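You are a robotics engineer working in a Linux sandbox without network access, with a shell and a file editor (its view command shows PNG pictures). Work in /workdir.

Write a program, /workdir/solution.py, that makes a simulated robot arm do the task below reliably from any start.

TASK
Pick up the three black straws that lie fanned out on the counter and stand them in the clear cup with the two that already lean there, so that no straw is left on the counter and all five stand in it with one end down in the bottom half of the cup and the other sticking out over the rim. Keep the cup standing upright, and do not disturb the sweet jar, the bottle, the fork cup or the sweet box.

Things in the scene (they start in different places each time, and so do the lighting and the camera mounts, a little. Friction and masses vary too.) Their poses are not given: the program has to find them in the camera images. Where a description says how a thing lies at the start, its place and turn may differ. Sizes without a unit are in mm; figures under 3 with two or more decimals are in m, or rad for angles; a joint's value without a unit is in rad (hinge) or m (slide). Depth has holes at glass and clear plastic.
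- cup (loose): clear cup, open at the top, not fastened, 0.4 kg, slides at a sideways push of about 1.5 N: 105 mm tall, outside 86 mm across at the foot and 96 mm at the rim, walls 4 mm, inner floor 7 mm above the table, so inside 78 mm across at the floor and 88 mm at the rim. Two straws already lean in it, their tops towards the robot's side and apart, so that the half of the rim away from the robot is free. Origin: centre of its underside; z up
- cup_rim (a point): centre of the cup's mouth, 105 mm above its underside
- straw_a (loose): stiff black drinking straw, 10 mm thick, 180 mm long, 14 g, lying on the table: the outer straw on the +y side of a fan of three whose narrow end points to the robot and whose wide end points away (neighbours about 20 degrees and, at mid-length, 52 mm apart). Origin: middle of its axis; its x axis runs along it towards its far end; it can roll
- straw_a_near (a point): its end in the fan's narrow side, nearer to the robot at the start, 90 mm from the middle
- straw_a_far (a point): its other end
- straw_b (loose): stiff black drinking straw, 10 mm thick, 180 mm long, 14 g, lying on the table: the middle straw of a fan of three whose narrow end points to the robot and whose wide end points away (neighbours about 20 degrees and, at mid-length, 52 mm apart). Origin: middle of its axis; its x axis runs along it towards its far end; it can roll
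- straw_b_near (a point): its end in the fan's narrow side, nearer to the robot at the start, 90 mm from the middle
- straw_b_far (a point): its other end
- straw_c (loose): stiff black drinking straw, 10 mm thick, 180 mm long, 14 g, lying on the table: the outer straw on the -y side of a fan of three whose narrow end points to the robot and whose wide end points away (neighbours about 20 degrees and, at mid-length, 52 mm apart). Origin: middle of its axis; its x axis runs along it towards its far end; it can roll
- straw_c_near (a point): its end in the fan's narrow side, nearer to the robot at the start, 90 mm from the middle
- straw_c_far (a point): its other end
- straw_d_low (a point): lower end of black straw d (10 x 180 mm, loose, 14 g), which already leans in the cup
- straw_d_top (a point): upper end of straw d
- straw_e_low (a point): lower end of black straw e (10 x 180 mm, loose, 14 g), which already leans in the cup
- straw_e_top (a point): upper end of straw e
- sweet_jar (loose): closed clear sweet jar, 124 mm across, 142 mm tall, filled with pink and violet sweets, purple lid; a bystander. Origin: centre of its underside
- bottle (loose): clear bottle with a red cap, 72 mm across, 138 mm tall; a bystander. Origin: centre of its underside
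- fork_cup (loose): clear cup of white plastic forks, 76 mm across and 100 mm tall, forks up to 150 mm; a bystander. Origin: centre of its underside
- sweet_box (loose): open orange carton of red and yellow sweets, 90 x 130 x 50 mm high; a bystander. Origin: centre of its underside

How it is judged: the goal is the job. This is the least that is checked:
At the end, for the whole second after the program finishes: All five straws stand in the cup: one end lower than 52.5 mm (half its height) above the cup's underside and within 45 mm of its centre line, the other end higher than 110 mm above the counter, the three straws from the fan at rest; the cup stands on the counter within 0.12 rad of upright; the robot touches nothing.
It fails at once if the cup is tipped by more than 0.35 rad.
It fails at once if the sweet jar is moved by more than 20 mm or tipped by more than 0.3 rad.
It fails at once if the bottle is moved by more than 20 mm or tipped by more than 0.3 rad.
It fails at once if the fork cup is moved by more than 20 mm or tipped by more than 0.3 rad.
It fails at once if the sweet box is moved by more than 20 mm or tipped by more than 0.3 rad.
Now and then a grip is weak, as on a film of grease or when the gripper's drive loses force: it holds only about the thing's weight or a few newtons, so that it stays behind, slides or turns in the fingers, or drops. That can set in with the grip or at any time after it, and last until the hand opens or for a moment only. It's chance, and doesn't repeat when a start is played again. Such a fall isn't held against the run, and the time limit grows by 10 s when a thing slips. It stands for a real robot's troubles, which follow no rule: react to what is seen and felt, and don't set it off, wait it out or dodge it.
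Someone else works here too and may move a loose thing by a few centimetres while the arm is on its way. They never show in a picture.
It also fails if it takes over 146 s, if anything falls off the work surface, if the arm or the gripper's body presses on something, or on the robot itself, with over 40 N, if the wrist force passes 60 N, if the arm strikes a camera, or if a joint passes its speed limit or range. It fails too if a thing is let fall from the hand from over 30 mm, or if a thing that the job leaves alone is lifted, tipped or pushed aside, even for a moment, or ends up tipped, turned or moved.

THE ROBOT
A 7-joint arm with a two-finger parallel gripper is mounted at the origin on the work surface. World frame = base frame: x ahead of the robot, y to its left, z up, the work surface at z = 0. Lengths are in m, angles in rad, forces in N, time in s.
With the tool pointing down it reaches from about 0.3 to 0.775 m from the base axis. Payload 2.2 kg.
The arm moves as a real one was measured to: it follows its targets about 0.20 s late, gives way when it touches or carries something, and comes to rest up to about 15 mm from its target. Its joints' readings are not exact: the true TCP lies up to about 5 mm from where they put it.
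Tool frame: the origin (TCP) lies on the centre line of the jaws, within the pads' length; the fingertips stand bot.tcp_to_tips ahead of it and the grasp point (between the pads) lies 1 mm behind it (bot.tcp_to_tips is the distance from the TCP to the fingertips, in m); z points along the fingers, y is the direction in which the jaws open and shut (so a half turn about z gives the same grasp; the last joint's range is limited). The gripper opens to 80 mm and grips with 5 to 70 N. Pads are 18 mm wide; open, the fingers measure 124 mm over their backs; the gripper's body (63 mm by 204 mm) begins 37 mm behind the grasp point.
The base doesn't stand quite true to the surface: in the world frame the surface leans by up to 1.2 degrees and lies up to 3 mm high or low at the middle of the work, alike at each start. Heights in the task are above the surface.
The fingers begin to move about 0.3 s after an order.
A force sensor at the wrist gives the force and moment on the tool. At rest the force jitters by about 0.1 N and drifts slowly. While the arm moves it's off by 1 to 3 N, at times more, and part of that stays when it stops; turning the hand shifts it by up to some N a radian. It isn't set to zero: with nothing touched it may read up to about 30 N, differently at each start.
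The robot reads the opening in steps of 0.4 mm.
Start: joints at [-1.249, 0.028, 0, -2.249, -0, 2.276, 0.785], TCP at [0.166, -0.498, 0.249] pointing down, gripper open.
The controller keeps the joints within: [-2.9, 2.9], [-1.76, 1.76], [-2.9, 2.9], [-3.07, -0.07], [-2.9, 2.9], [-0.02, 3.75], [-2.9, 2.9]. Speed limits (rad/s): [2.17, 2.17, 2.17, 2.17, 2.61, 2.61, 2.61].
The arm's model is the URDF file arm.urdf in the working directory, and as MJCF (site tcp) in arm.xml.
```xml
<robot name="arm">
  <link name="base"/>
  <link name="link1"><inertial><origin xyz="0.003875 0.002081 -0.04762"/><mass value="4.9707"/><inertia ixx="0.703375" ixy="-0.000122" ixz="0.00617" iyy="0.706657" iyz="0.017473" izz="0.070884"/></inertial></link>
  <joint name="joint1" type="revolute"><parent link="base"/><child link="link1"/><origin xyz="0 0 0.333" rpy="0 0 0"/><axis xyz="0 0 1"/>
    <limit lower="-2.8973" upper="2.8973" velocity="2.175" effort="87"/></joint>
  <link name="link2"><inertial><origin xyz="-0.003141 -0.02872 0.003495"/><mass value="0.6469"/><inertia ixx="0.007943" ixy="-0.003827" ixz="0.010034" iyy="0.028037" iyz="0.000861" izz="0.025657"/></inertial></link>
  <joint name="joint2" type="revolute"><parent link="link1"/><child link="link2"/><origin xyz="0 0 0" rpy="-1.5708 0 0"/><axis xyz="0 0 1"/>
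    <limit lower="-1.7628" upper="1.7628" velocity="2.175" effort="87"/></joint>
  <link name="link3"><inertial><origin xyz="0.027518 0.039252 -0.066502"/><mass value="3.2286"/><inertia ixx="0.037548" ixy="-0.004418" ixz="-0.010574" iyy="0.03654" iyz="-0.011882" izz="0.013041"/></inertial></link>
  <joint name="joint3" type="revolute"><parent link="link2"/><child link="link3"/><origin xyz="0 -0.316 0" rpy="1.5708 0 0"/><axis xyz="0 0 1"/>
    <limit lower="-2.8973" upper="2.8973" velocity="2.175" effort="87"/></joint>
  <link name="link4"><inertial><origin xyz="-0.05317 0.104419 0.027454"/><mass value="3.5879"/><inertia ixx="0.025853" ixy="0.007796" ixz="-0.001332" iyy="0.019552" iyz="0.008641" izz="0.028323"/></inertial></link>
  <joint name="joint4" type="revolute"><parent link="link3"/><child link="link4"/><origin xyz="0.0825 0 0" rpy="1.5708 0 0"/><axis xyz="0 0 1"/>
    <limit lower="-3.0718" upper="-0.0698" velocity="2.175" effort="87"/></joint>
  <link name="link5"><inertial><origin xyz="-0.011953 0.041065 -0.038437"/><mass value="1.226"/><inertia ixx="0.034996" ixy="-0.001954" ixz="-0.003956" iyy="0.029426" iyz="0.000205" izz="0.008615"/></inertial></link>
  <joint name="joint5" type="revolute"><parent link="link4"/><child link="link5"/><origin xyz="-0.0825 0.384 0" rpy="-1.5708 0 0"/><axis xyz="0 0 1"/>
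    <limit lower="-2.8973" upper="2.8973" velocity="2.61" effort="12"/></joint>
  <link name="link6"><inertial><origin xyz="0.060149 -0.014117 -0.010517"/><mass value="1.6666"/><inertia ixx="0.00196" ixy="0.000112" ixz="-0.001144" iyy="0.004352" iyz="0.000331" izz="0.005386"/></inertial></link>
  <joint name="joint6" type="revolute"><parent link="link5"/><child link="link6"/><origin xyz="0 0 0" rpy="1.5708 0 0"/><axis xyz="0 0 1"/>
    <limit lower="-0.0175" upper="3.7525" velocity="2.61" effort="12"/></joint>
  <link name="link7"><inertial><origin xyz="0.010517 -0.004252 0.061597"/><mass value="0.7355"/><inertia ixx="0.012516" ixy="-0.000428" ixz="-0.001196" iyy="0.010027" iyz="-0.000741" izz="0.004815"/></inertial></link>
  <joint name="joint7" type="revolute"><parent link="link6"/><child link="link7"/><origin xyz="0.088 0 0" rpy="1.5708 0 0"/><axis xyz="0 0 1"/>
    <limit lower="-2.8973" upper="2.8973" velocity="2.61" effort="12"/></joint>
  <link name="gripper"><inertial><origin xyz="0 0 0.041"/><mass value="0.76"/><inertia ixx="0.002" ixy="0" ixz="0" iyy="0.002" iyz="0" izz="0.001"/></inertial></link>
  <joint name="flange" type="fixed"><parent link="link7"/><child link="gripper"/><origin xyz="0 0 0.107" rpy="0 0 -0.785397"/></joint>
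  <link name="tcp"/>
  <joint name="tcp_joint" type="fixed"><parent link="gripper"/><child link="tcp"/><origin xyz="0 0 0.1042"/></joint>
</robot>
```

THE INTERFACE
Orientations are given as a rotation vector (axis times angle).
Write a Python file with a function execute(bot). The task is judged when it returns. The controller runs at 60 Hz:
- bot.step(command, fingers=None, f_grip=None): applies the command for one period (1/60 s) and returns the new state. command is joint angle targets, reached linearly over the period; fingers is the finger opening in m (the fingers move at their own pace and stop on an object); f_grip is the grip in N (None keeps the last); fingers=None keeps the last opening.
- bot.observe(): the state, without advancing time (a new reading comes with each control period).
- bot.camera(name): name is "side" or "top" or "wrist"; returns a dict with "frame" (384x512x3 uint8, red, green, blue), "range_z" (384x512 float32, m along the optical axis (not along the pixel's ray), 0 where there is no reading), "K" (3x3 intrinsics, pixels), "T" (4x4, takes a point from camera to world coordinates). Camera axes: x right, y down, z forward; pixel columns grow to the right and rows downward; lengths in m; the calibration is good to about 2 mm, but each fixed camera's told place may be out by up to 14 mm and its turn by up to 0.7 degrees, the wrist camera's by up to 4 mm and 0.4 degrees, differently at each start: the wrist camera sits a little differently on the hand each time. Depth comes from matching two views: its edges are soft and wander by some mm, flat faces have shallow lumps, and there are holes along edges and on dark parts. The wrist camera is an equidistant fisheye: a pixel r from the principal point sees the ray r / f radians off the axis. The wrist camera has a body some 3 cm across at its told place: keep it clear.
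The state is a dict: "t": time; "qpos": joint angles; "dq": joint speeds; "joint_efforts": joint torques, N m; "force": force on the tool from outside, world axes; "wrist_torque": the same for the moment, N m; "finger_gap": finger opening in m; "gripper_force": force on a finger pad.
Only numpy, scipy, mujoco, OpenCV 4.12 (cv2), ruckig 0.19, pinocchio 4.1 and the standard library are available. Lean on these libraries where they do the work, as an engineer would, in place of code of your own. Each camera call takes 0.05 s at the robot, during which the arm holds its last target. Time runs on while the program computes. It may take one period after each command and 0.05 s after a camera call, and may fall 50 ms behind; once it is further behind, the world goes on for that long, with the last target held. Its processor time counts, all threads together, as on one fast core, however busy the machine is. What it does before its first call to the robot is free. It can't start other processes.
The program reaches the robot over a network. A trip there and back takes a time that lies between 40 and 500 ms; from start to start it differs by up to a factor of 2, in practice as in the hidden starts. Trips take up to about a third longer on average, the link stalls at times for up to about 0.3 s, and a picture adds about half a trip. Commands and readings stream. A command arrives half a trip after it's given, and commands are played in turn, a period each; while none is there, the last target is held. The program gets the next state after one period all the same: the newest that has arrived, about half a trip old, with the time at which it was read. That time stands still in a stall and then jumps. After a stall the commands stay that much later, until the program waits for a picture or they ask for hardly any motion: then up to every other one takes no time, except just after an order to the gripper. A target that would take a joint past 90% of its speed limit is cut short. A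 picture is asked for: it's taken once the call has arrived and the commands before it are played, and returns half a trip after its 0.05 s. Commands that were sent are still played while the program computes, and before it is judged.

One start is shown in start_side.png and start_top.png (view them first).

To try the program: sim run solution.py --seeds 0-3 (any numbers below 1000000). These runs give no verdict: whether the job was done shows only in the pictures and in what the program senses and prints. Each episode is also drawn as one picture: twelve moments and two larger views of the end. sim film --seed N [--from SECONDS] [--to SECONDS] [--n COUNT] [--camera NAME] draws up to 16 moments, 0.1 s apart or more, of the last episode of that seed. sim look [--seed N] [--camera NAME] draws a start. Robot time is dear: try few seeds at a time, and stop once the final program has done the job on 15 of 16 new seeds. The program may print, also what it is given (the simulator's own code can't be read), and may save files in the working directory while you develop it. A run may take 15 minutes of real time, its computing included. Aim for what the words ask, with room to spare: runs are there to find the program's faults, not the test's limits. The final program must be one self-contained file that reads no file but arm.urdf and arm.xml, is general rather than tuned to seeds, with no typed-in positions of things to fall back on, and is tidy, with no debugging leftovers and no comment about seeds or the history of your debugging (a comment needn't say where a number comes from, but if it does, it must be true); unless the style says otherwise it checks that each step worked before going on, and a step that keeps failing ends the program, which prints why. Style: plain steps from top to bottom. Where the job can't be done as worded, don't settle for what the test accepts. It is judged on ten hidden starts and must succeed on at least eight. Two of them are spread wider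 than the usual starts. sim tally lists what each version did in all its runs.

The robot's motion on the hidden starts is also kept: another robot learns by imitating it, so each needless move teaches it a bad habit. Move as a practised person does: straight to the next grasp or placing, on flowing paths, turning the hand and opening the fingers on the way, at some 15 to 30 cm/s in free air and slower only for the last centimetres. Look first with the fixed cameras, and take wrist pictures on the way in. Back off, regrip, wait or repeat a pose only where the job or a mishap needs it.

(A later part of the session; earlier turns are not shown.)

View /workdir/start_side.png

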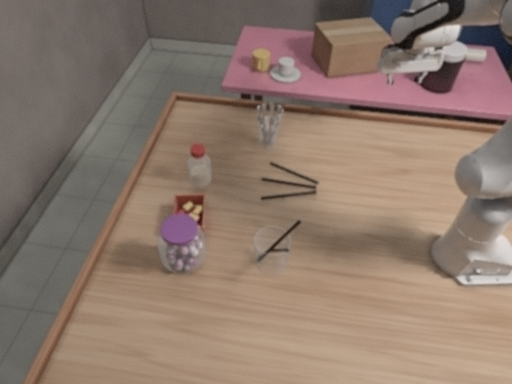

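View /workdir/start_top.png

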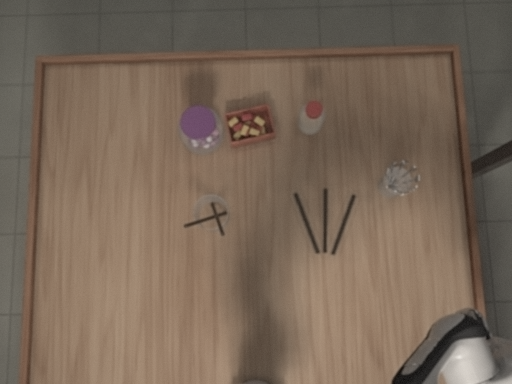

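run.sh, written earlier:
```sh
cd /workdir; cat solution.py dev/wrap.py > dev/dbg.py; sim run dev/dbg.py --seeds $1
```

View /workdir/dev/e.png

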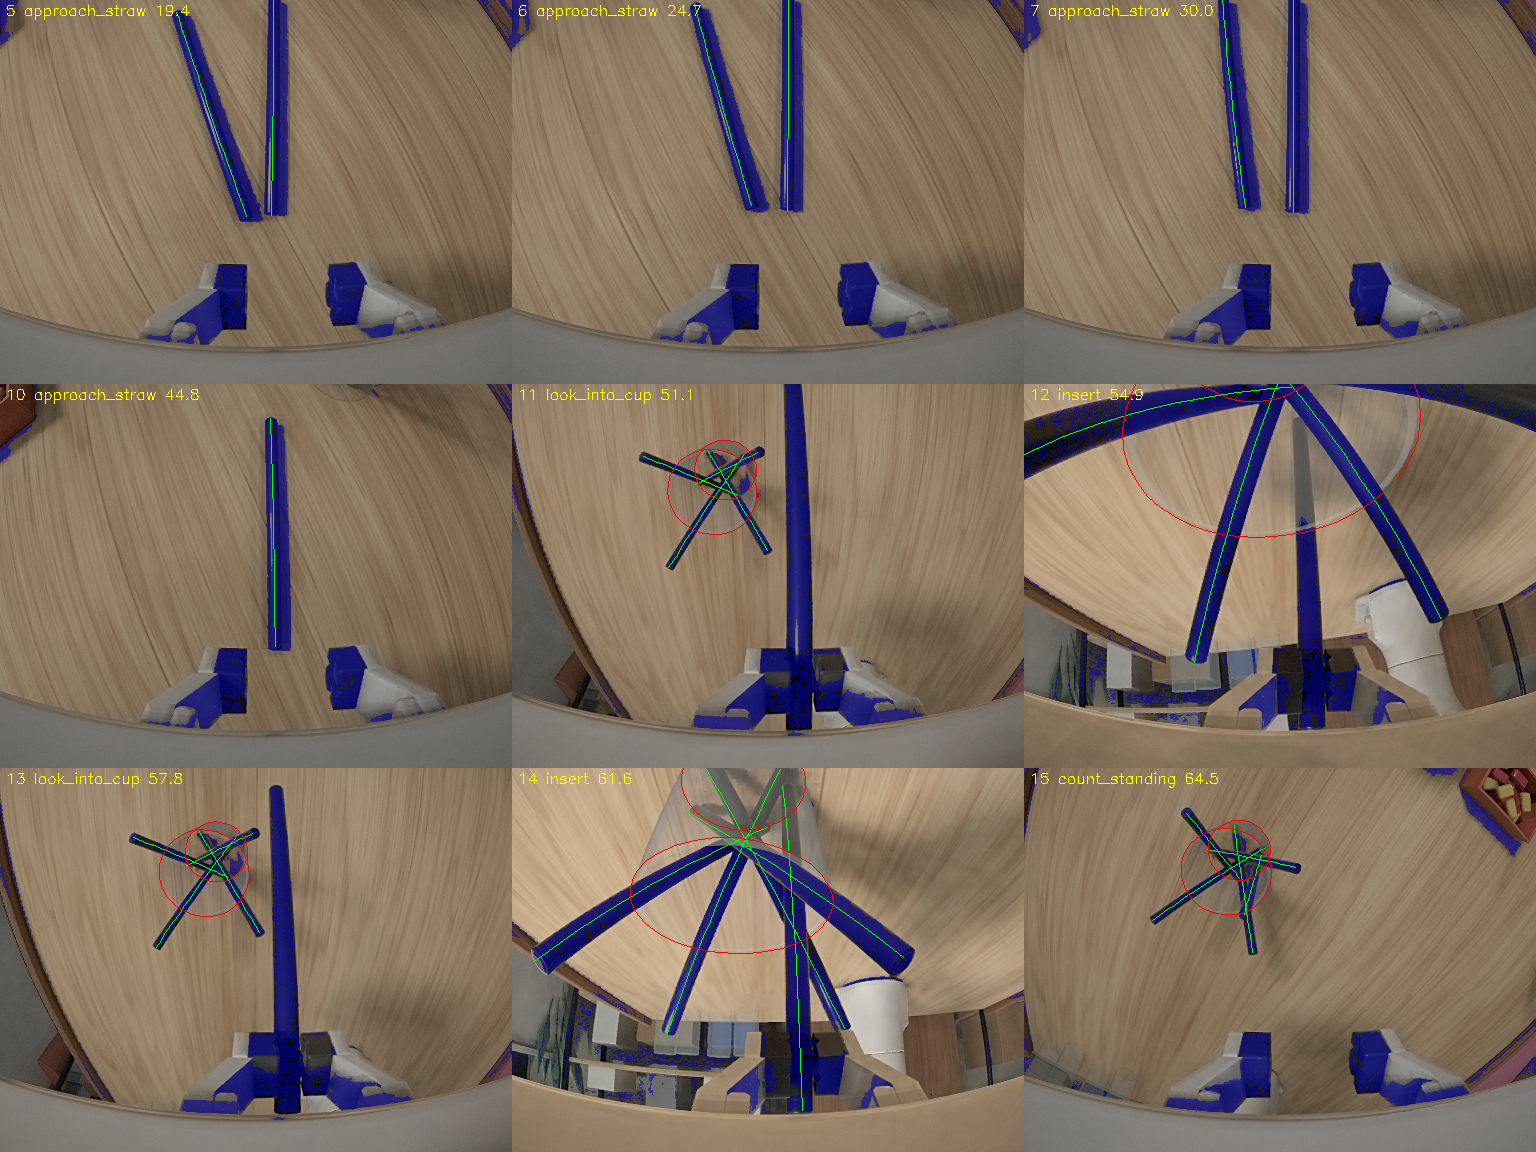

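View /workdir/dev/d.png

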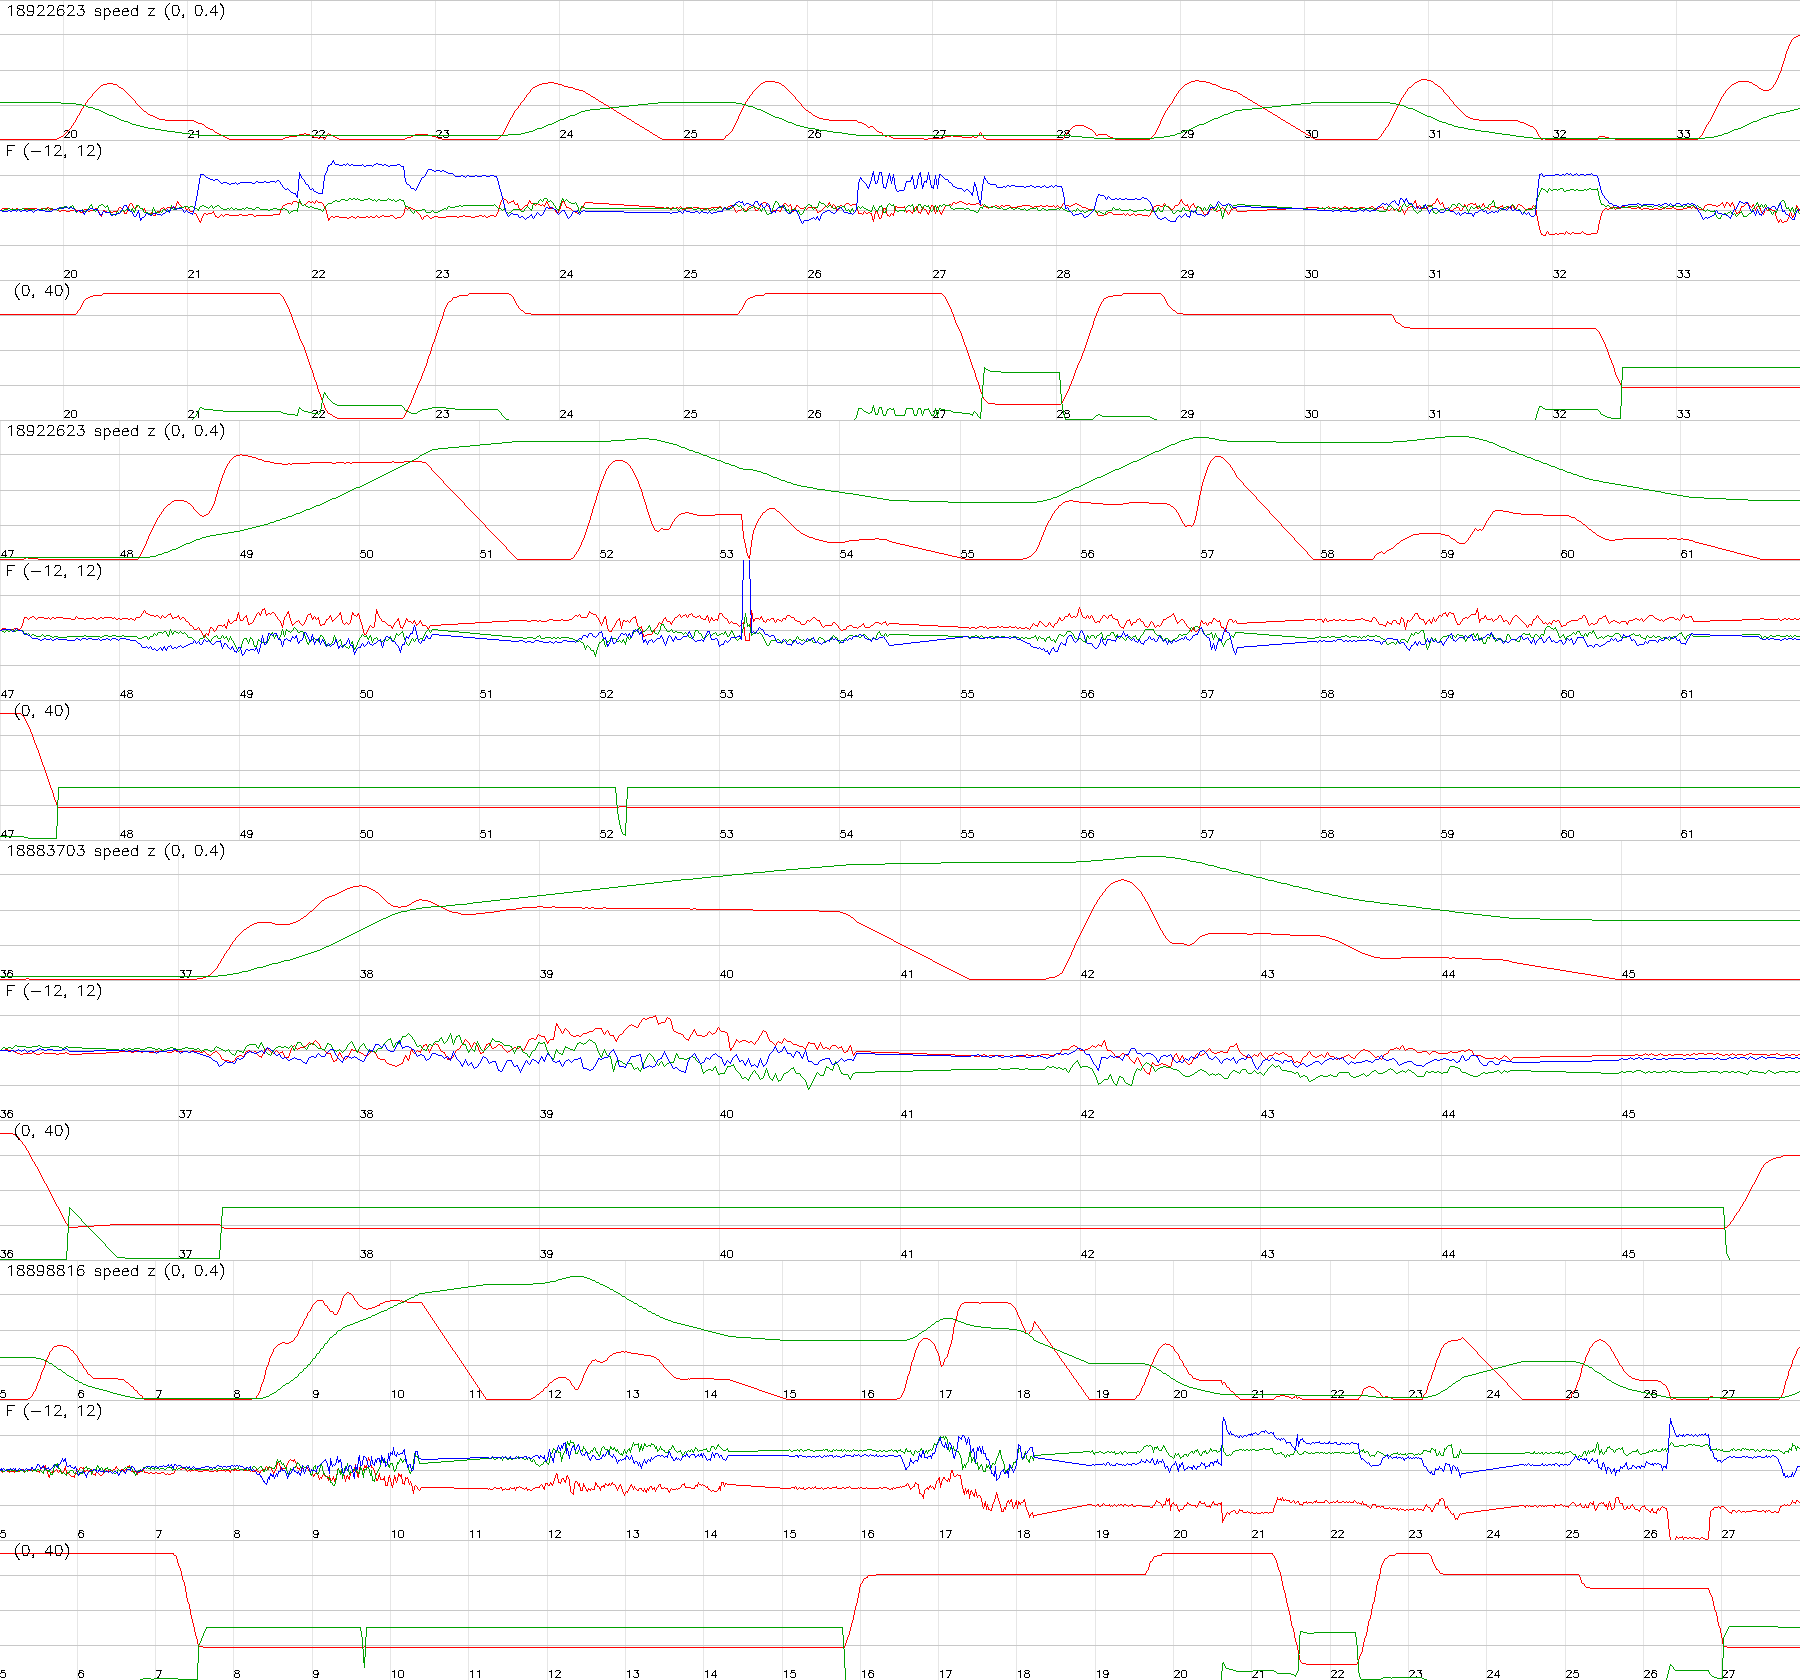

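```bash
cd /workdir; python dev/s.py data/r18883703.pkl 6 7 9 10 11 12
```

View /workdir/dev/d.png

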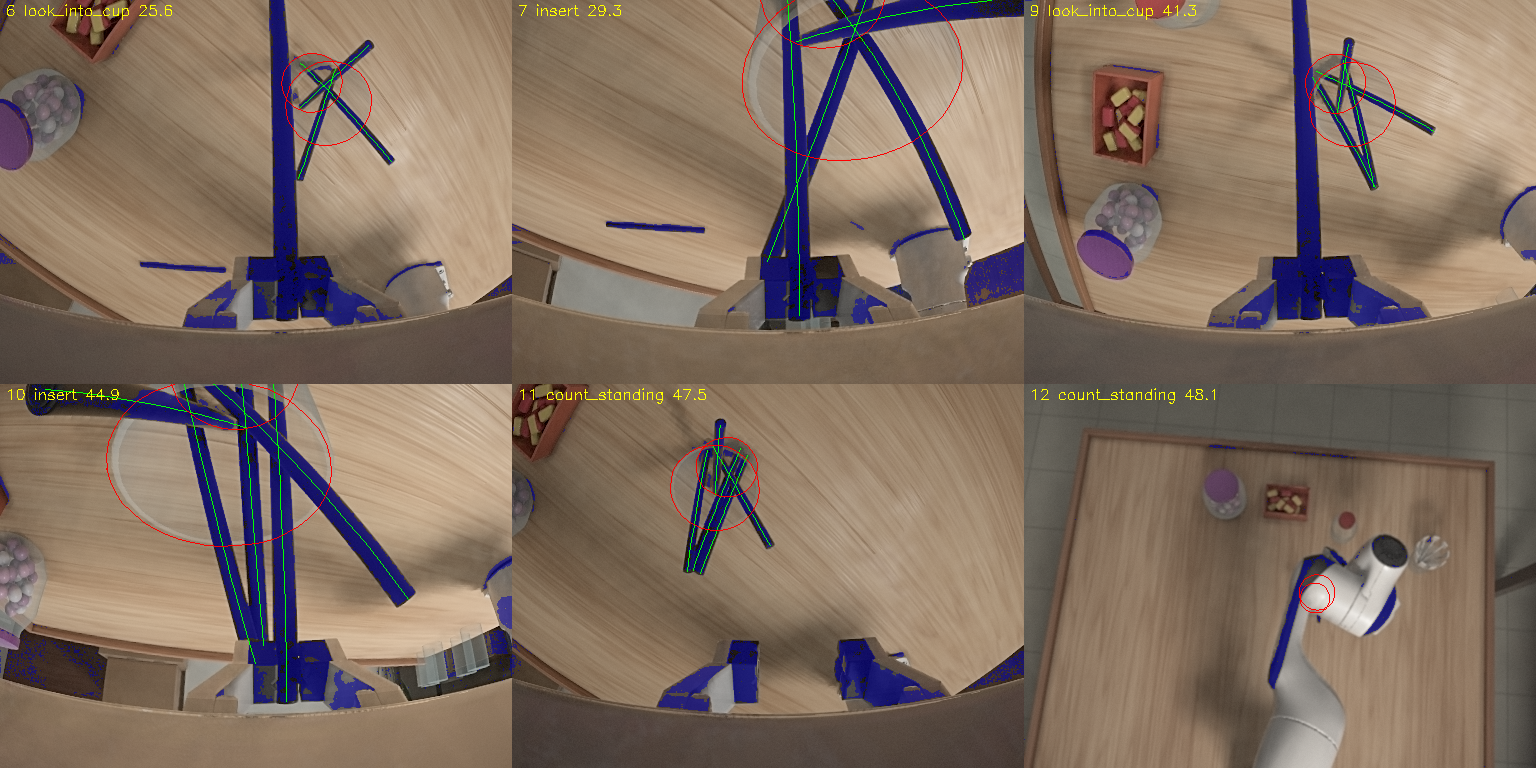

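```bash
cd /workdir; cat > dev/ed.py <<'E'
class Ed:
    def __init__(s,f): s.f=f; s.s=open(f).read()
    def rep(s,a,b):
        assert s.s.count(a)==1,(s.s.count(a),a); s.s=s.s.replace(a,b)
    def between(s,a,b,new):
        i=s.s.index(a);j=s.s.index(b,i) if b else len(s.s);s.s=s.s[:i]+new+s.s[j:]
    def save(s): open(s.f,'w').write(s.s)
E
python - <<'E'
import sys;sys.path.insert(0,'dev');from ed import Ed
e=Ed('solution.py');rep,between=e.rep,e.between
between("    lines = []\n    for segment in fit_segments((view.straw","    tail = 0.001",'''    points = (view.straw_points(between_jaws & (reach > 0.018)) - pos) @ rot
    for segment in fit_segments(points * [1, 0, 1], shortest=0.025, tolerance=0.0025, limit=4):
        direction = unit(segment[1] - segment[0])
        direction *= np.sign(direction @ segment.mean(axis=0))
        origin = segment[0] - (segment[0] @ direction) * direction
        skin = local[between_jaws]
        skin = skin[line_distance(skin, origin[None], direction[None])[0] < 0.007]
        if np.linalg.norm(origin) < 0.015 and np.sum(skin @ direction < 0.025) > 50:
            break
    else:
        return None
''')
rep('"straw pos rot back opening")','"straw pos rot back opening slide")')
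between("                squeeze, opening = min(","    return sorted(options, key=lambda option: option[0])\n\n\ndef choose_grasp",'''                # Where a neighbour is too close, the fingers come down further along and slide to the end.
                squeeze, opening, slide = min(
                    (shortfall(hand_clearance(pos + slide * direction, rot, neighbours, opening), 0.010, 0.0015) + extra,
                     opening, slide) for opening, slide, extra in LANDINGS)
                for back, extra in ((-rot[:, 2], 0), (UP, 0.2)):
                    way_in = pos + slide * direction + np.outer(np.linspace(0, APPROACH, 4), back)
                    gap = hand_clearance(np.vstack([way_in, pos]), rot, near, opening).min()
                    if gap > 0.004:
                        cost = shortfall(pitch, np.radians(36), np.radians(12)) + shortfall(gap, 0.032, 0.008)
                        options.append((cost + squeeze + extra, Grasp(ends, pos, rot, back, opening, slide * direction)))
''')
rep("ENTRY_HEIGHT =",'''LANDINGS = [(OPENING, 0, 0), (0.026, 0, 1), (0.024, 0.025, 4), (0.024, 0.045, 5), (0.024, 0.065, 6)]   # opening, slide, cost
ENTRY_HEIGHT =''')
rep("way_out = straight(q, grasp.pos + APPROACH * grasp.back, grasp.rot)","way_out = straight(q, grasp.pos + grasp.slide + APPROACH * grasp.back, grasp.rot)")
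between("        above = straight(arm.q, option.pos","    if not any(mismatch(straw, grasp",'''        landing = option.pos + option.slide
        stops = [(landing + 0.04 * option.back, NEAR_SPEED), (option.pos - 0.001 * UP, LAST_SPEED)]
        if option.slide.any():
            stops[1:1] = [(landing + 0.002 * UP, LAST_SPEED), (option.pos + 0.001 * UP, LAST_SPEED)]
        legs = straight_legs(arm.q, stops, option.rot)
        if legs and clearance(legs[-1][0][-1], scene.obstacles(), option.opening) > 0.004:
            return option, legs
''')
rep("def pitched(",'''def straight_legs(q, stops, rot):
    """Legs of (joint waypoints, speed) from q through stops of (position, speed), or None."""
    legs = []
    for pos, speed in stops:
        path = straight(q, pos, rot)
        if path is None:
            return None
        legs.append((path, speed))
        q = path[-1]
    return legs


def pitched(''')
between("def insertion_legs(","def choose_insertion",'''def insertion_legs(q, pos, rot, held):
    """Legs from q to above the cup, into its mouth and down to the final pose, or None."""
    down = rot @ unit(held[1] - held[0])
    rises = ((ENTRY_HEIGHT - CUP_FLOOR, FREE_SPEED), (0.045, 0.13), (0, LAST_SPEED))
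    return straight_legs(q, [(pos + down * rise / down[2], speed) for rise, speed in rises], rot)


''')
rep("entry, end = legs[0][-1], legs[-1][-1]","entry, end = legs[0][0][-1], legs[-1][0][-1]")
rep("def insertion_options(scene, held, plumb):","def insertion_options(scene, held, max_lean):")
between("    room = np.minimum(CUP_FOOT","    along = unit(held",'''    wall_gap = np.minimum(CUP_FOOT_RADIUS - np.linalg.norm(tips, axis=1),
                          CUP_RIM_RADIUS - np.linalg.norm(mouths, axis=1)) - CUP_WALL - STRAW_RADIUS
    tips = floor + tips
    downs = unit(tips - (scene.cup + CUP_HEIGHT * UP + mouths))
    line_cost = shortfall(wall_gap, 0.009, 0.003)
    if scene.standing:
        straw_gap = line_distance(points_along(scene.standing), tips, downs).min(axis=1) - 2 * STRAW_RADIUS
        line_cost += shortfall(straw_gap, 0.0075, 0.003)
    # A straw let go already leaning has less far to topple.
    lean = np.arccos(-downs[:, 2])
    line_cost += shortfall(lean, np.radians(18), np.radians(10)) + shortfall(-lean, -max_lean, np.radians(2))

''')
rep("choose_insertion(scene, held, plumb, q_now","choose_insertion(scene, held, max_lean, q_now")
rep("insertion_options(scene, held, plumb)","insertion_options(scene, held, max_lean)")
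rep("cost + 1.5 * (effort","cost + 2 * (effort");rep("best_cost - 1.5","best_cost - 2")
rep("def carry(arm, scene, held, plumb)","def carry(arm, scene, held, max_lean)")
rep("choose_insertion(scene, held, plumb, arm.q, lambda bearing: cup_","choose_insertion(scene, held, max_lean, arm.q, lambda bearing: cup_")
rep('''Returns the straw as it now lies in the fingers."""''','''

    Returns the straw as it now lies in the fingers, and how far from plumb they can be trusted to hold it.
    """''')
rep('straws in it. \n','straws in it.\n')
rep('''(view.heights > 0.16))
    return held''','''(view.heights > 0.16))
    return held, max(np.arccos(-rot[2] @ unit(held[1] - held[0])) - np.radians(10), 0)''')
between("def insert(arm","    view, pos, rot = scene.wrist.look()\n    check_holding(arm)\n    seen",'''def insert(arm, scene, held, max_lean):
    """Slide the straw down to the cup's floor and check that it is there. Returns it, low end first."""
    _, legs = choose_insertion(scene, held, max_lean, arm.q, lambda bearing: [arm.q])
    arm.exit = forward(legs[0][0][-1])
    was_firm = firm(arm)

    def trouble():
        pos, rot = arm.pose()
        above_rim = (pos + rot @ held[1])[2] > scene.cup[2] + CUP_HEIGHT
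        return not holding(arm) or above_rim and was_firm and not firm(arm)

    if not arm.move(*legs, stop_if=trouble):
        raise Mishap("the grip gave way above the cup")
''')
rep("def check_holding",'''def firm(arm):
    return arm.state["gripper_force"] > 0.6 * GRIP


def check_holding''')
rep('holding(arm) and arm.state["gripper_force"] > 0.5 * GRIP)','holding(arm) and arm.state["gripper_force"] > 1)')
between("def has_turned","def stand_one_straw","")
rep("held = as_pinched = pinch(arm, scene, grasp, legs)","held, max_lean = pinch(arm, scene, grasp, legs), np.pi / 2")
e.s=e.s.replace("has_turned(held, as_pinched)","max_lean").replace("held = look_into_cup","held, max_lean = look_into_cup")
e.save()
e=Ed('dev/wrap.py');e.rep("        if name=='look_into_cup': x=","        if name=='look_into_cup': r0=r;r=r[0];x=");e.rep("        if name=='insert':","        if name=='look_into_cup': r=r0\n        if name=='insert':")
e.rep("op %s loose %d off %s dq %s","op %s slide %.3f loose %d");e.rep("len(scene.loose),scene.offset,(arm.offsets*1000).round(0))","np.linalg.norm(r[0].slide),len(scene.loose))")
e.rep("    _L.pop('arm',0)","    print('dips',[round(b[1]['t'],1) for a,b in zip(_L['log'],_L['log'][1:]) if a[1]['gripper_force']>=9>b[1]['gripper_force'] and b[3]==0])\n    _L.pop('arm',0)");e.save()
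e=Ed('dev/v2.py');e.rep("held,False","held,1.5");e.rep("legs[-1][-1]","legs[-1][0][-1]");e.rep("op %.3f'","op %.3f sl %.3f'");e.rep("g.opening),lo","g.opening,np.linalg.norm(g.slide)),lo.round(1)");e.rep(",q,'t %.2f %.2f %.2f'%(t1-t,t2-t1,t3-t2))",",q.round(1))");e.rep(",'\\n     ins",",' ins");e.save()
E
cat > dev/t.py <<'E'
import sys; sys.path.insert(0,'.');sys.path.insert(0,'dev')
from v import *
for f in sys.argv[1:]:
  L=pickle.load(open(f,'rb'));o=[]
  for i,(n,s,st,w) in enumerate(L['shots']):
    if w in('insert','look_into_cup'):
      p,R,T=L['cal'][i];h=find_held(View({**s,'T':T},True),p,R);o.append(None if h is None else '%.1f/%.0f'%(np.degrees(np.arctan2(*(h[1]-h[0])[[0,2]])),1000*np.linalg.norm(h[1])))
  print(o)
E
export OMP_NUM_THREADS=1; python dev/t.py data/r188*.pkl data/r189*.pkl; python dev/v2.py
```

```text
['55.6/166', '55.8/166', '55.6/166', '55.8/166', '55.1/166', '55.5/166']
['55.2/161', '55.2/161', '68.2/163', '68.2/163', '76.3/165', '76.4/165']
['49.6/165', '49.8/165', '60.8/166', '61.0/165', '67.8/164', '67.9/164']
['55.5/166', '55.7/166', '67.7/164', '67.5/163', '60.8/160', '43.9/161', '48.6/161', '48.7/161']
data/g1799217042751.pkl [ 0.629 -0.121  0.   ] 3 2 900 0.5390743009999999
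  grasp [0.575 0.286 0.012] pitch 36 far 1 gap 0.035 op 0.036 sl 0.000 [ 0.4  1.   0.  -1.   0.1  1.4 -2.2]  ins bearing 103 tilt 36 lean 19 room 0.008 hand 0.027 by 0.048 [ 0.1  0.5 -0.2 -1.9 -0.8  2.4 -0.6]
  grasp [0.544 0.133 0.013] pitch 21 far 1 gap 0.021 op 0.036 sl 0.000 [ 0.1  0.6  0.  -1.8  0.2  2.1 -1.9]  ins bearing 164 tilt 47 lean 21 room 0.006 hand 0.035 by 0.059 [ 0.3  0.6 -0.6 -2.2 -0.3  3.5 -1.8]
  grasp [0.574 0.203 0.01 ] pitch 14 far 1 gap 0.040 op 0.036 sl 0.000 [ 0.3  0.6  0.  -1.7  0.1  2.1 -2. ]  ins bearing 62 tilt 64 lean 13 room 0.005 hand 0.022 by 0.026 [ 0.1  0.8 -0.1 -1.4 -0.8  1.5  0.1]
data/g1799217045340.pkl [ 0.433 -0.296  0.   ] 3 2 912 0.24884976699999983
  grasp [0.552 0.084 0.012] pitch 35 far 1 gap 0.067 op 0.036 sl 0.000 [-0.1  0.7  0.1 -1.6  0.3  1.8 -1.8]  ins bearing 87 tilt 37 lean 18 room 0.008 hand 0.023 by 0.111 [-0.4  0.2 -0.1 -2.3 -1.1  2.5 -0.4]
  grasp [0.611 0.221 0.013] pitch 20 far 1 gap 0.028 op 0.036 sl 0.000 [ 0.3  0.9  0.  -1.2  0.1  1.8 -2. ]  ins bearing -92 tilt 50 lean 18 room 0.006 hand 0.019 by 0.076 [-0.8  0.4 -0.  -2.   0.6  1.7  1.2]
  grasp [0.455 0.206 0.013] pitch 22 far 0 gap 0.152 op 0.036 sl 0.000 [ 1.   0.2 -0.6 -2.5 -0.7  2.9  2.3]  ins bearing -116 tilt 55 lean 16 room 0.006 hand 0.024 by 0.079 [-0.8  0.4 -0.  -2.1  0.9  1.8  1.6]
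data/g1799217045511.pkl [0.465 0.228 0.   ] 3 3 933 0.23703570200000001
  grasp [ 0.569 -0.221  0.012] pitch 35 far 1 gap 0.019 op 0.036 sl 0.000 [-0.3  0.8 -0.  -1.4 -0.2  1.6 -2.8]  ins bearing 69 tilt 42 lean 15 room 0.006 hand 0.024 by 0.135 [ 0.6  0.5 -0.  -1.8 -0.4  1.6  0.2]
  grasp [ 0.421 -0.302  0.011] pitch 22 far 0 gap 0.122 op 0.024 sl 0.045 [-0.8  0.3  0.2 -2.6  0.1  3.2  0.6]  ins bearing -29 tilt 50 lean 18 room 0.006 hand 0.019 by 0.117 [ 0.3  0.4  0.  -2.   0.6  1.7  1.3]
  grasp [ 0.429 -0.278  0.013] pitch 21 far 0 gap 0.130 op 0.036 sl 0.000 [-1.2  0.3  0.6 -2.6  0.4  3.1 -0. ]  ins bearing 128 tilt 54 lean 21 room 0.005 hand 0.023 by 0.098 [ 0.6  0.4  0.1 -2.1 -1.2  2.  -0.3]
data/g1799217045620.pkl [0.597 0.258 0.   ] 3 2 989 0.4019368760000006
  grasp [0.635 0.022 0.016] pitch 34 far 1 gap 0.034 op 0.036 sl 0.000 [ 0.1  0.9 -0.  -1.2 -0.1  1.5 -2.5]  ins bearing -147 tilt 29 lean 26 room 0.009 hand 0.020 by 0.076 [ 0.3  0.5  0.1 -2.   0.2  3.  -2.6]
  grasp [ 0.644 -0.056  0.012] pitch 22 far 1 gap 0.029 op 0.036 sl 0.000 [-0.1  0.8  0.  -1.4  0.   1.8 -2.3]  ins bearing 88 tilt 57 lean 11 room 0.005 hand 0.021 by 0.054 [ 0.7  0.8 -0.2 -1.4 -0.7  1.5 -0.1]
  grasp [ 0.62  -0.133  0.011] pitch 15 far 1 gap 0.028 op 0.036 sl 0.000 [-0.3  0.7  0.  -1.5  0.1  2.  -2.1]  ins bearing 90 tilt 58 lean 18 room 0.003 hand 0.018 by 0.038 [ 0.7  0.9 -0.2 -1.2 -0.7  1.5 -0.1]
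data/g1799217054940.pkl [ 0.524 -0.113  0.   ] 3 2 936 0.22668106099999985
  grasp [0.554 0.217 0.013] pitch 35 far 1 gap 0.032 op 0.036 sl 0.000 [ 0.3  0.8  0.  -1.4  0.1  1.6 -2.1]  ins bearing 87 tilt 37 lean 18 room 0.007 hand 0.029 by 0.097 [ 0.   0.3 -0.1 -2.2 -0.9  2.3 -0.3]
  grasp [0.539 0.287 0.014] pitch 35 far 1 gap 0.098 op 0.036 sl 0.000 [ 0.5  0.8  0.  -1.3  0.   1.5 -2.3]  ins bearing 45 tilt 45 lean 10 room 0.007 hand 0.035 by 0.110 [ 0.   0.4 -0.  -2.  -0.5  1.7  0.2]
  grasp [0.498 0.356 0.011] pitch 35 far 1 gap 0.124 op 0.036 sl 0.000 [ 0.6  0.9 -0.  -1.3 -0.   1.5 -2.4]  ins bearing 33 tilt 36 lean 19 room 0.005 hand 0.026 by 0.116 [-0.1  0.4 -0.1 -1.9 -0.4  1.8  0.3]
data/g1799217057142.pkl [0.486 0.094 0.   ] 3 2 945 0.41345444199999903
  grasp [ 0.623 -0.035  0.01 ] pitch 23 far 1 gap 0.022 op 0.036 sl 0.000 [-0.   0.7 -0.  -1.5 -0.1  1.8 -2.6]  ins bearing 116 tilt 47 lean 22 room 0.007 hand 0.020 by 0.110 [ 0.4  0.3 -0.1 -2.3 -1.1  2.2 -0.2]
  grasp [ 0.476 -0.097  0.011] pitch 22 far 0 gap 0.039 op 0.036 sl 0.000 [-0.5  0.2  0.3 -2.7  0.1  3.2  0.6]  ins bearing 29 tilt 50 lean 18 room 0.005 hand 0.024 by 0.119 [ 0.2  0.5  0.  -1.8 -0.2  1.4  0.5]
  grasp [ 0.464 -0.044  0.01 ] pitch 22 far 0 gap 0.020 op 0.036 sl 0.000 [-1.4  0.3  1.3 -2.8  0.5  3.1 -0.5]  ins bearing -60 tilt 48 lean 20 room 0.005 hand 0.020 by 0.118 [ 0.   0.3 -0.1 -2.2  0.7  1.9  1.4]
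data/g1799217057252.pkl [ 0.564 -0.151  0.   ] 3 2 958 0.37543417300000037
  grasp [0.581 0.251 0.014] pitch 34 far 1 gap 0.026 op 0.036 sl 0.000 [ 0.4  0.9 -0.  -1.2 -0.1  1.5 -2.5]  ins bearing 90 tilt 37 lean 18 room 0.008 hand 0.040 by 0.106 [-0.   0.4 -0.2 -2.1 -0.9  2.3 -0.3]
  grasp [0.476 0.131 0.012] pitch 21 far 0 gap 0.143 op 0.024 sl 0.045 [ 0.7  0.3 -0.4 -2.5 -0.4  3.1  1.5]  ins bearing -29 tilt 50 lean 18 room 0.006 hand 0.030 by 0.107 [-0.3  0.8 -0.  -1.4  0.1  1.3  1. ]
  grasp [0.469 0.151 0.01 ] pitch 22 far 0 gap 0.142 op 0.036 sl 0.000 [ 0.6  0.2 -0.2 -2.8  0.   3.3  0.9]  ins bearing -117 tilt 45 lean 24 room 0.006 hand 0.019 by 0.114 [-0.4  0.4  0.1 -2.1  1.   2.2  1.8]
data/g1799217057342.pkl [0.595 0.114 0.   ] 3 2 864 0.3635108169999999
  grasp [ 0.585 -0.24   0.013] pitch 35 far 1 gap 0.045 op 0.036 sl 0.000 [-0.5  0.9  0.  -1.2  0.2  1.5 -2. ]  ins bearing 56 tilt 41 lean 15 room 0.008 hand 0.044 by 0.040 [ 0.4  0.7 -0.1 -1.4 -0.4  1.6  0.1]
  grasp [ 0.506 -0.089  0.016] pitch 26 far 0 gap 0.074 op 0.024 sl 0.045 [-0.4  0.3  0.2 -2.6  0.1  3.3  0.6]  ins bearing -29 tilt 43 lean 18 room 0.009 hand 0.021 by 0.062 [ 0.   0.6  0.1 -1.6  0.3  1.5  1.3]
  grasp [ 0.491 -0.113  0.014] pitch 21 far 0 gap 0.084 op 0.036 sl 0.000 [ 0.2  0.2 -0.4 -2.6 -0.2  3.2  1.2]  ins bearing 115 tilt 50 lean 20 room 0.006 hand 0.024 by 0.029 [ 0.4  0.5 -0.1 -1.9 -1.1  2.1 -0.3]
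```

```bash
cd /workdir; sh dev/run.sh 3,5,6,7 | grep -v recheck
```

```text
seed 3: ran (57.36 s, 2.03 s of it while the program computed)
  peaks (forces smoothed over 0.04 s; joint_speed as a share of its limit): {'wrist_N': 2.71, 'joint_speed': 0.65}
  printed:
      4.7 approach pitch 35 far 1 pos [ 0.569 -0.214  0.005] op 0.036 slide 0.000 loose 3
      7.6 pinch err [ 2.4 -0.8 -0.6] gap 0.0138 f 1 held [ 55. 164.]
      9.0 carry MISHAP the straw slipped out of the fingers
    Mishap: the straw slipped out of the fingers.
     10.1 search [[ 0.408 -0.285 -0.     0.564 -0.374 -0.004]
     [ 0.413 -0.268  0.     0.591 -0.295 -0.004]
     [ 0.411 -0.25  -0.004  0.588 -0.214 -0.001]
     [ 0.082  0.61  -0.006  0.262  0.609 -0.004]]
     11.5 approach pitch 35 far 1 pos [ 0.571 -0.217  0.005] op 0.036 slide 0.000 loose 4
     14.2 pinch err [ 0.6 -0.1  0.3] gap 0.0093 f 15 held [ 55. 164.]
     17.7 look_int cup [ 0.468  0.238 -0.002] n 2 held [ 55. 164.]
     21.4 insert bearing 133 tilt 38 lean 18 tip [-0.005  0.025  0.012] tiperr [0.9 1.1 0.5] room 0.008 hand 0.019 q [ 0.6  0.3  0.  -2.2 -1.   2.3 -0.3]
     26.1 approach pitch 29 far 0 pos [ 0.423 -0.289  0.004] op 0.024 slide 0.045 loose 3
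     29.4 pinch err [-1.8 -0.9  0.9] gap 0.0093 f 15 held [ 61. 164.]
     33.2 look_int cup [ 0.467  0.238 -0.001] n 3 held [ 61. 163.]
     37.1 insert bearing -83 tilt 41 lean 23 tip [-0.024 -0.007  0.011] tiperr [0.5 0.1 0.3] room 0.005 hand 0.023 q [ 0.3  0.3  0.1 -2.3  1.1  2.4  2. ]
     41.4 approach pitch 29 far 0 pos [ 0.43  -0.259  0.005] op 0.036 slide 0.000 loose 2
     44.0 pinch err [3.8 0.1 0.1] gap 0.0093 f 15 held [ 61. 164.]
     47.9 look_int cup [ 0.467  0.238 -0.002] n 4 held [ 61. 160.]
     51.9 insert bearing -85 tilt 47 lean 16 tip [-0.023  0.004  0.009] tiperr [ 1.  -1.1 -1.4] room 0.006 hand 0.013 q [ 0.4  0.2  0.  -2.3  1.3  2.3  1.8]
     54.7 count_st cup [ 0.468  0.238 -0.002] len [0.18  0.181 0.18  0.183 0.18 ]
    Finished: no straw is seen on the counter, and 5 are seen standing in the cup.
    dips [7.9]
    data/r19264434.pkl
seed 5: ran (61.97 s, 2.17 s of it while the program computed)
  peaks (forces smoothed over 0.04 s; joint_speed as a share of its limit): {'wrist_N': 2.5, 'joint_speed': 0.65}
  printed:
      4.7 approach pitch 35 far 1 pos [ 0.589 -0.24   0.003] op 0.036 slide 0.000 loose 3
      7.6 pinch err [ 0.5 -0.3  0.8] gap 0.0097 f 9 held [ 55. 164.]
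     11.1 look_int cup [ 0.599  0.116 -0.005] n 2 held [ 55. 164.]
     15.0 insert bearing 118 tilt 38 lean 18 tip [-0.004  0.025  0.013] tiperr [1.8 1.  1.2] room 0.007 hand 0.027 q [ 0.3  0.4 -0.  -2.  -0.9  2.3 -0.4]
     19.0 approach pitch 29 far 0 pos [ 0.51  -0.089  0.006] op 0.024 slide 0.025 loose 2
     22.0 pinch err [ 0.5 -0.9  0.3] gap 0.0093 f 15 held [ 61. 164.]
     28.0 look_int cup [ 0.599  0.115 -0.004] n 3 held [ 61. 162.]
     31.9 insert bearing -85 tilt 40 lean 22 tip [-0.018 -0.007  0.011] tiperr [ 0.3 -0.3 -0.1] room 0.005 hand 0.020 q [-0.   0.5  0.1 -1.9  0.8  2.2  2. ]
     35.9 approach pitch 29 far 0 pos [ 0.495 -0.118  0.006] op 0.036 slide 0.000 loose 1
     38.6 pinch err [ 3.2 -0.8  0.7] gap 0.0097 f 10 held [ 61. 164.]
     42.4 look_int cup [ 0.599  0.116 -0.004] n 4 held [ 61. 162.]
     46.2 insert MISHAP the straw is not inside the cup
    Trying the cup again: the straw is not inside the cup.
     49.4 look_int cup [ 0.599  0.115 -0.004] n 4 held [ 61. 162.]
     53.3 insert MISHAP the straw is not inside the cup
    Trying the cup again: the straw is not inside the cup.
     56.5 look_int cup [ 0.598  0.114 -0.004] n 4 held [ 61. 162.]
     60.4 insert MISHAP the straw is not inside the cup
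    Stopping with a straw in hand: the straw is not inside the cup.
    dips []
    data/r19277489.pkl
seed 6: ran (53.16 s, 1.12 s of it while the program computed)
  peaks (forces smoothed over 0.04 s; joint_speed as a share of its limit): {'wrist_N': 2.96, 'joint_speed': 0.64}
  printed:
      6.1 approach pitch 35 far 1 pos [0.588 0.256 0.008] op 0.036 slide 0.000 loose 3
      9.0 pinch err [1.8 1.1 0.4] gap 0.0093 f 15 held [ 55. 164.]
     12.4 look_int cup [ 0.571 -0.146 -0.006] n 2 held [ 55. 166.]
     16.0 insert bearing 118 tilt 38 lean 18 tip [-0.004  0.025  0.011] tiperr [ 1.   0.6 -0.2] room 0.007 hand 0.026 q [-0.   0.3 -0.2 -2.2 -1.2  2.7 -0.5]
     19.6 approach pitch 29 far 0 pos [0.484 0.137 0.008] op 0.024 slide 0.045 loose 2
     22.9 pinch err [-0.2  0.6  0.7] gap 0.0093 f 15 held [ 61. 164.]
     29.5 look_int cup [ 0.571 -0.145 -0.006] n 3 held [ 61. 163.]
     33.6 insert bearing -99 tilt 41 lean 22 tip [-0.023 -0.001  0.011] tiperr [ 1.1 -0.8 -0.6] room 0.007 hand 0.014 q [-0.3  0.5 -0.1 -1.9  0.9  2.   1.8]
     37.7 approach pitch 23 far 0 pos [0.472 0.168 0.008] op 0.036 slide 0.000 loose 1
     40.3 pinch err [ 1.  -0.6  0.8] gap 0.0093 f 15 held [ 68. 164.]
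     43.8 look_int cup [ 0.571 -0.147 -0.005] n 4 held [ 68. 162.]
     47.5 insert bearing -87 tilt 54 lean 16 tip [-0.024  0.006  0.014] tiperr [ 0.5 -0.   3. ] room 0.006 hand 0.017 q [-0.5  0.6  0.1 -1.8  0.8  1.7  1.6]
     50.4 count_st cup [ 0.571 -0.146 -0.006] len [0.18  0.18  0.182 0.18  0.18 ]
    Finished: no straw is seen on the counter, and 5 are seen standing in the cup.
    dips []
    data/r19247165.pkl
seed 7: ran (47.43 s, 1.4 s of it while the program computed)
  peaks (forces smoothed over 0.04 s; joint_speed as a share of its limit): {'wrist_N': 6.2, 'joint_speed': 0.66}
  printed:
      4.5 approach pitch 22 far 1 pos [ 0.619 -0.036  0.005] op 0.036 slide 0.000 loose 3
      7.1 pinch err [ 0.  -2.   0.6] gap 0.0093 f 15 held [ 68. 164.]
     10.2 look_int cup [ 0.488  0.097 -0.005] n 2 held [ 68. 163.]
     13.7 insert bearing 104 tilt 53 lean 16 tip [0.001 0.025 0.012] tiperr [0.8 0.8 0.6] room 0.008 hand 0.021 q [ 0.5  0.3 -0.  -2.2 -1.   2.   0. ]
     17.5 approach pitch 23 far 0 pos [ 0.473 -0.095  0.005] op 0.036 slide 0.000 loose 2
     20.1 pinch err [1.  1.1 0.2] gap 0.0093 f 15 held [ 68. 164.]
     23.5 look_int cup [ 0.489  0.096 -0.004] n 3 held [ 68. 164.]
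     27.2 insert bearing -100 tilt 51 lean 20 tip [-0.023  0.005  0.011] tiperr [ 0.9 -0.7 -0.2] room 0.007 hand 0.016 q [-0.   0.2  0.1 -2.4  1.3  2.3  1.7]
     31.0 approach pitch 36 far 0 pos [ 0.464 -0.041  0.008] op 0.036 slide 0.000 loose 1
     33.7 pinch err [ 2.4  1.2 -0.5] gap 0.0138 f 1 held [ 55. 164.]
     38.7 look_int cup [ 0.487  0.097 -0.003] n 4 held [ 55. 161.]
     42.3 insert bearing -102 tilt 43 lean 13 tip [-0.017  0.01   0.01 ] tiperr [ 0.7 -1.5 -1.4] room 0.005 hand 0.015 q [ 0.   0.1  0.1 -2.4  1.2  2.4  1.8]
     45.0 count_st cup [ 0.487  0.096 -0.003] len [0.181 0.18  0.18  0.183 0.181]
    Finished: no straw is seen on the counter, and 5 are seen standing in the cup.
    dips [33.9]
    data/r19247084.pkl
seed 3 drawn, picture: /workdir/pics/film_21_3.png
seed 5 drawn, picture: /workdir/pics/film_21_5.png
seed 6 drawn, picture: /workdir/pics/film_21_6.png
seed 7 drawn, picture: /workdir/pics/film_21_7.png
4 run
```

```bash
cd /workdir; python dev/s.py data/r19277489.pkl 9 10 12; cp dev/d.png dev/e.png; cat > dev/t2.py <<'E'
import sys; sys.path.insert(0,'.');sys.path.insert(0,'dev')
from v import *
L=pickle.load(open('data/r19277489.pkl','rb'))
for i in(10,12,14):
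    p,R,T=L['cal'][i];v=View({**L['shots'][i][1],'T':T},True);h=find_held(v,p,R);c=L['ev'][-1][3];print(p+h@R.T-c,find_cup(v,c,.05,5)-c)
lg=[l for l in L['log'] if 22<l[1]['t']<32][::20]
for l in lg:print('%.1f'%l[1]['t'],l[1]['qpos'].round(1),forward(l[1]['qpos'])[0].round(2))
L=pickle.load(open('data/r19264434.pkl','rb'))
for i,(n,s,st,w) in enumerate(L['shots']):
    if w in('search','carry') and n!='wrist':
        v=View(s);lo=find_loose(v,L['ev'][0][3]);print(n,np.array(lo).reshape(-1,6))
        for st in lo:
            if st[0,1]>.5:
                for o in(-.03,-.02,-.01,0,.01,.02,.03,.04,.06):print(o,v.heights_behind(np.linspace(*st,8)+[0,o,0]))
E
python dev/t2.py
```

View /workdir/dev/e.png

```text
[[-0.0018  0.0505  0.1834]
 [-0.0235  0.0066  0.0102]] [-0.0002  0.0002  0.0006]
[[-0.0016  0.0503  0.1827]
 [-0.0226  0.0056  0.0096]] [0.0449 0.0109 0.0003]
[[-0.002   0.05    0.1828]
 [-0.0231  0.0049  0.0098]] [0.0362 0.0066 0.0003]
22.1 [-0.3  0.7  0.1 -2.5  0.   3.7  0.6] [ 0.51 -0.09  0.01]
22.4 [-0.3  0.7  0.1 -2.5  0.   3.7  0.6] [ 0.51 -0.09  0.01]
22.8 [-0.3  0.7  0.1 -2.5  0.   3.7  0.6] [ 0.51 -0.09  0.01]
23.1 [-0.3  0.5  0.1 -2.6  0.   3.7  0.6] [ 0.49 -0.09  0.04]
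23.4 [-0.5  0.4  0.3 -2.7 -0.1  3.6  0.7] [ 0.48 -0.07  0.08]
23.8 [-0.8  0.3  0.5 -2.7 -0.3  3.5  0.9] [ 0.49 -0.05  0.11]
24.1 [-1.1  0.3  0.8 -2.7 -0.5  3.4  1. ] [ 0.5  -0.04  0.14]
24.4 [-1.4  0.3  1.1 -2.7 -0.7  3.3  1.2] [ 0.5  -0.05  0.17]
24.8 [-1.7  0.2  1.3 -2.7 -0.8  3.2  1.3] [ 0.49 -0.06  0.19]
25.1 [-2.   0.2  1.6 -2.7 -1.   3.2  1.5] [ 0.48 -0.08  0.2 ]
25.4 [-1.9  0.1  1.5 -2.6 -0.9  3.   1.6] [ 0.49 -0.1   0.2 ]
25.8 [-1.5  0.1  1.3 -2.5 -0.7  2.9  1.7] [ 0.51 -0.1   0.2 ]
26.1 [-1.2  0.1  1.  -2.4 -0.5  2.7  1.9] [ 0.52 -0.1   0.2 ]
26.4 [-0.9  0.1  0.8 -2.4 -0.3  2.6  2. ] [ 0.53 -0.07  0.22]
26.8 [-0.6  0.   0.6 -2.3 -0.1  2.4  2.1] [ 0.54 -0.04  0.24]
27.1 [-0.3  0.   0.4 -2.2  0.   2.3  2.2] [0.54 0.02 0.28]
28.2 [ 0.  -0.   0.1 -2.1  0.3  2.1  2.3] [0.53 0.1  0.33]
28.6 [ 0.  -0.   0.1 -2.1  0.3  2.1  2.3] [0.53 0.1  0.33]
28.9 [ 0.  -0.   0.1 -2.1  0.3  2.1  2.3] [0.54 0.12 0.34]
29.2 [ 0.1  0.2  0.1 -1.8  0.6  2.   2.3] [0.6  0.19 0.34]
29.6 [ 0.1  0.3  0.1 -1.7  0.7  2.   2.3] [0.63 0.23 0.33]
29.9 [ 0.   0.3  0.1 -1.8  0.7  2.1  2.2] [0.62 0.21 0.29]
30.2 [ 0.   0.4  0.1 -1.9  0.8  2.1  2.2] [0.61 0.19 0.25]
30.6 [ 0.   0.4  0.1 -1.9  0.8  2.2  2.1] [0.61 0.18 0.21]
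30.9 [-0.   0.4  0.1 -1.9  0.8  2.2  2. ] [0.61 0.17 0.19]
31.9 [-0.   0.5  0.1 -1.9  0.8  2.2  2. ] [0.6  0.16 0.16]
top [[ 0.4087 -0.2917  0.0043  0.5648 -0.3813  0.0006]
 [ 0.4135 -0.2753  0.0051  0.5915 -0.3018  0.0011]
 [ 0.4118 -0.2567  0.0004  0.5883 -0.2215  0.0036]
 [ 0.0826  0.6029 -0.0005  0.2626  0.6017  0.002 ]]
-0.03 [-0.0047 -0.0007 -0.0017  0.0028  0.0002 -0.003   0.0017 -0.0009]
-0.02 [ 0.0023  0.0024  0.0082 -0.0037 -0.0019  0.004   0.0008 -0.0029]
-0.01 [-0.0018 -0.0042  0.0062 -0.0013  0.0068  0.0056  0.0046  0.0007]
0 [0.0084 0.006  0.0097 0.0071 0.0133 0.0123 0.011  0.0029]
0.01 [0.0238 0.026  0.024  0.0158 0.0215 0.0261 0.0222 0.0214]
0.02 [    nan     nan     nan  0.007      nan     nan -0.074  -0.0038]
0.03 [-0.7212 -0.7245     nan     nan     nan     nan     nan     nan]
0.04 [-0.7651 -0.7646 -0.7578 -0.7426 -0.7592 -0.7452 -0.7746 -0.7521]
0.06 [-0.7517 -0.7498 -0.7543 -0.745  -0.7429 -0.7371 -0.7498 -0.7498]
side [[ 0.4085 -0.2811  0.0058  0.5669 -0.3666  0.0085]
 [ 0.4079 -0.2454  0.0067  0.5844 -0.2104  0.008 ]]
```

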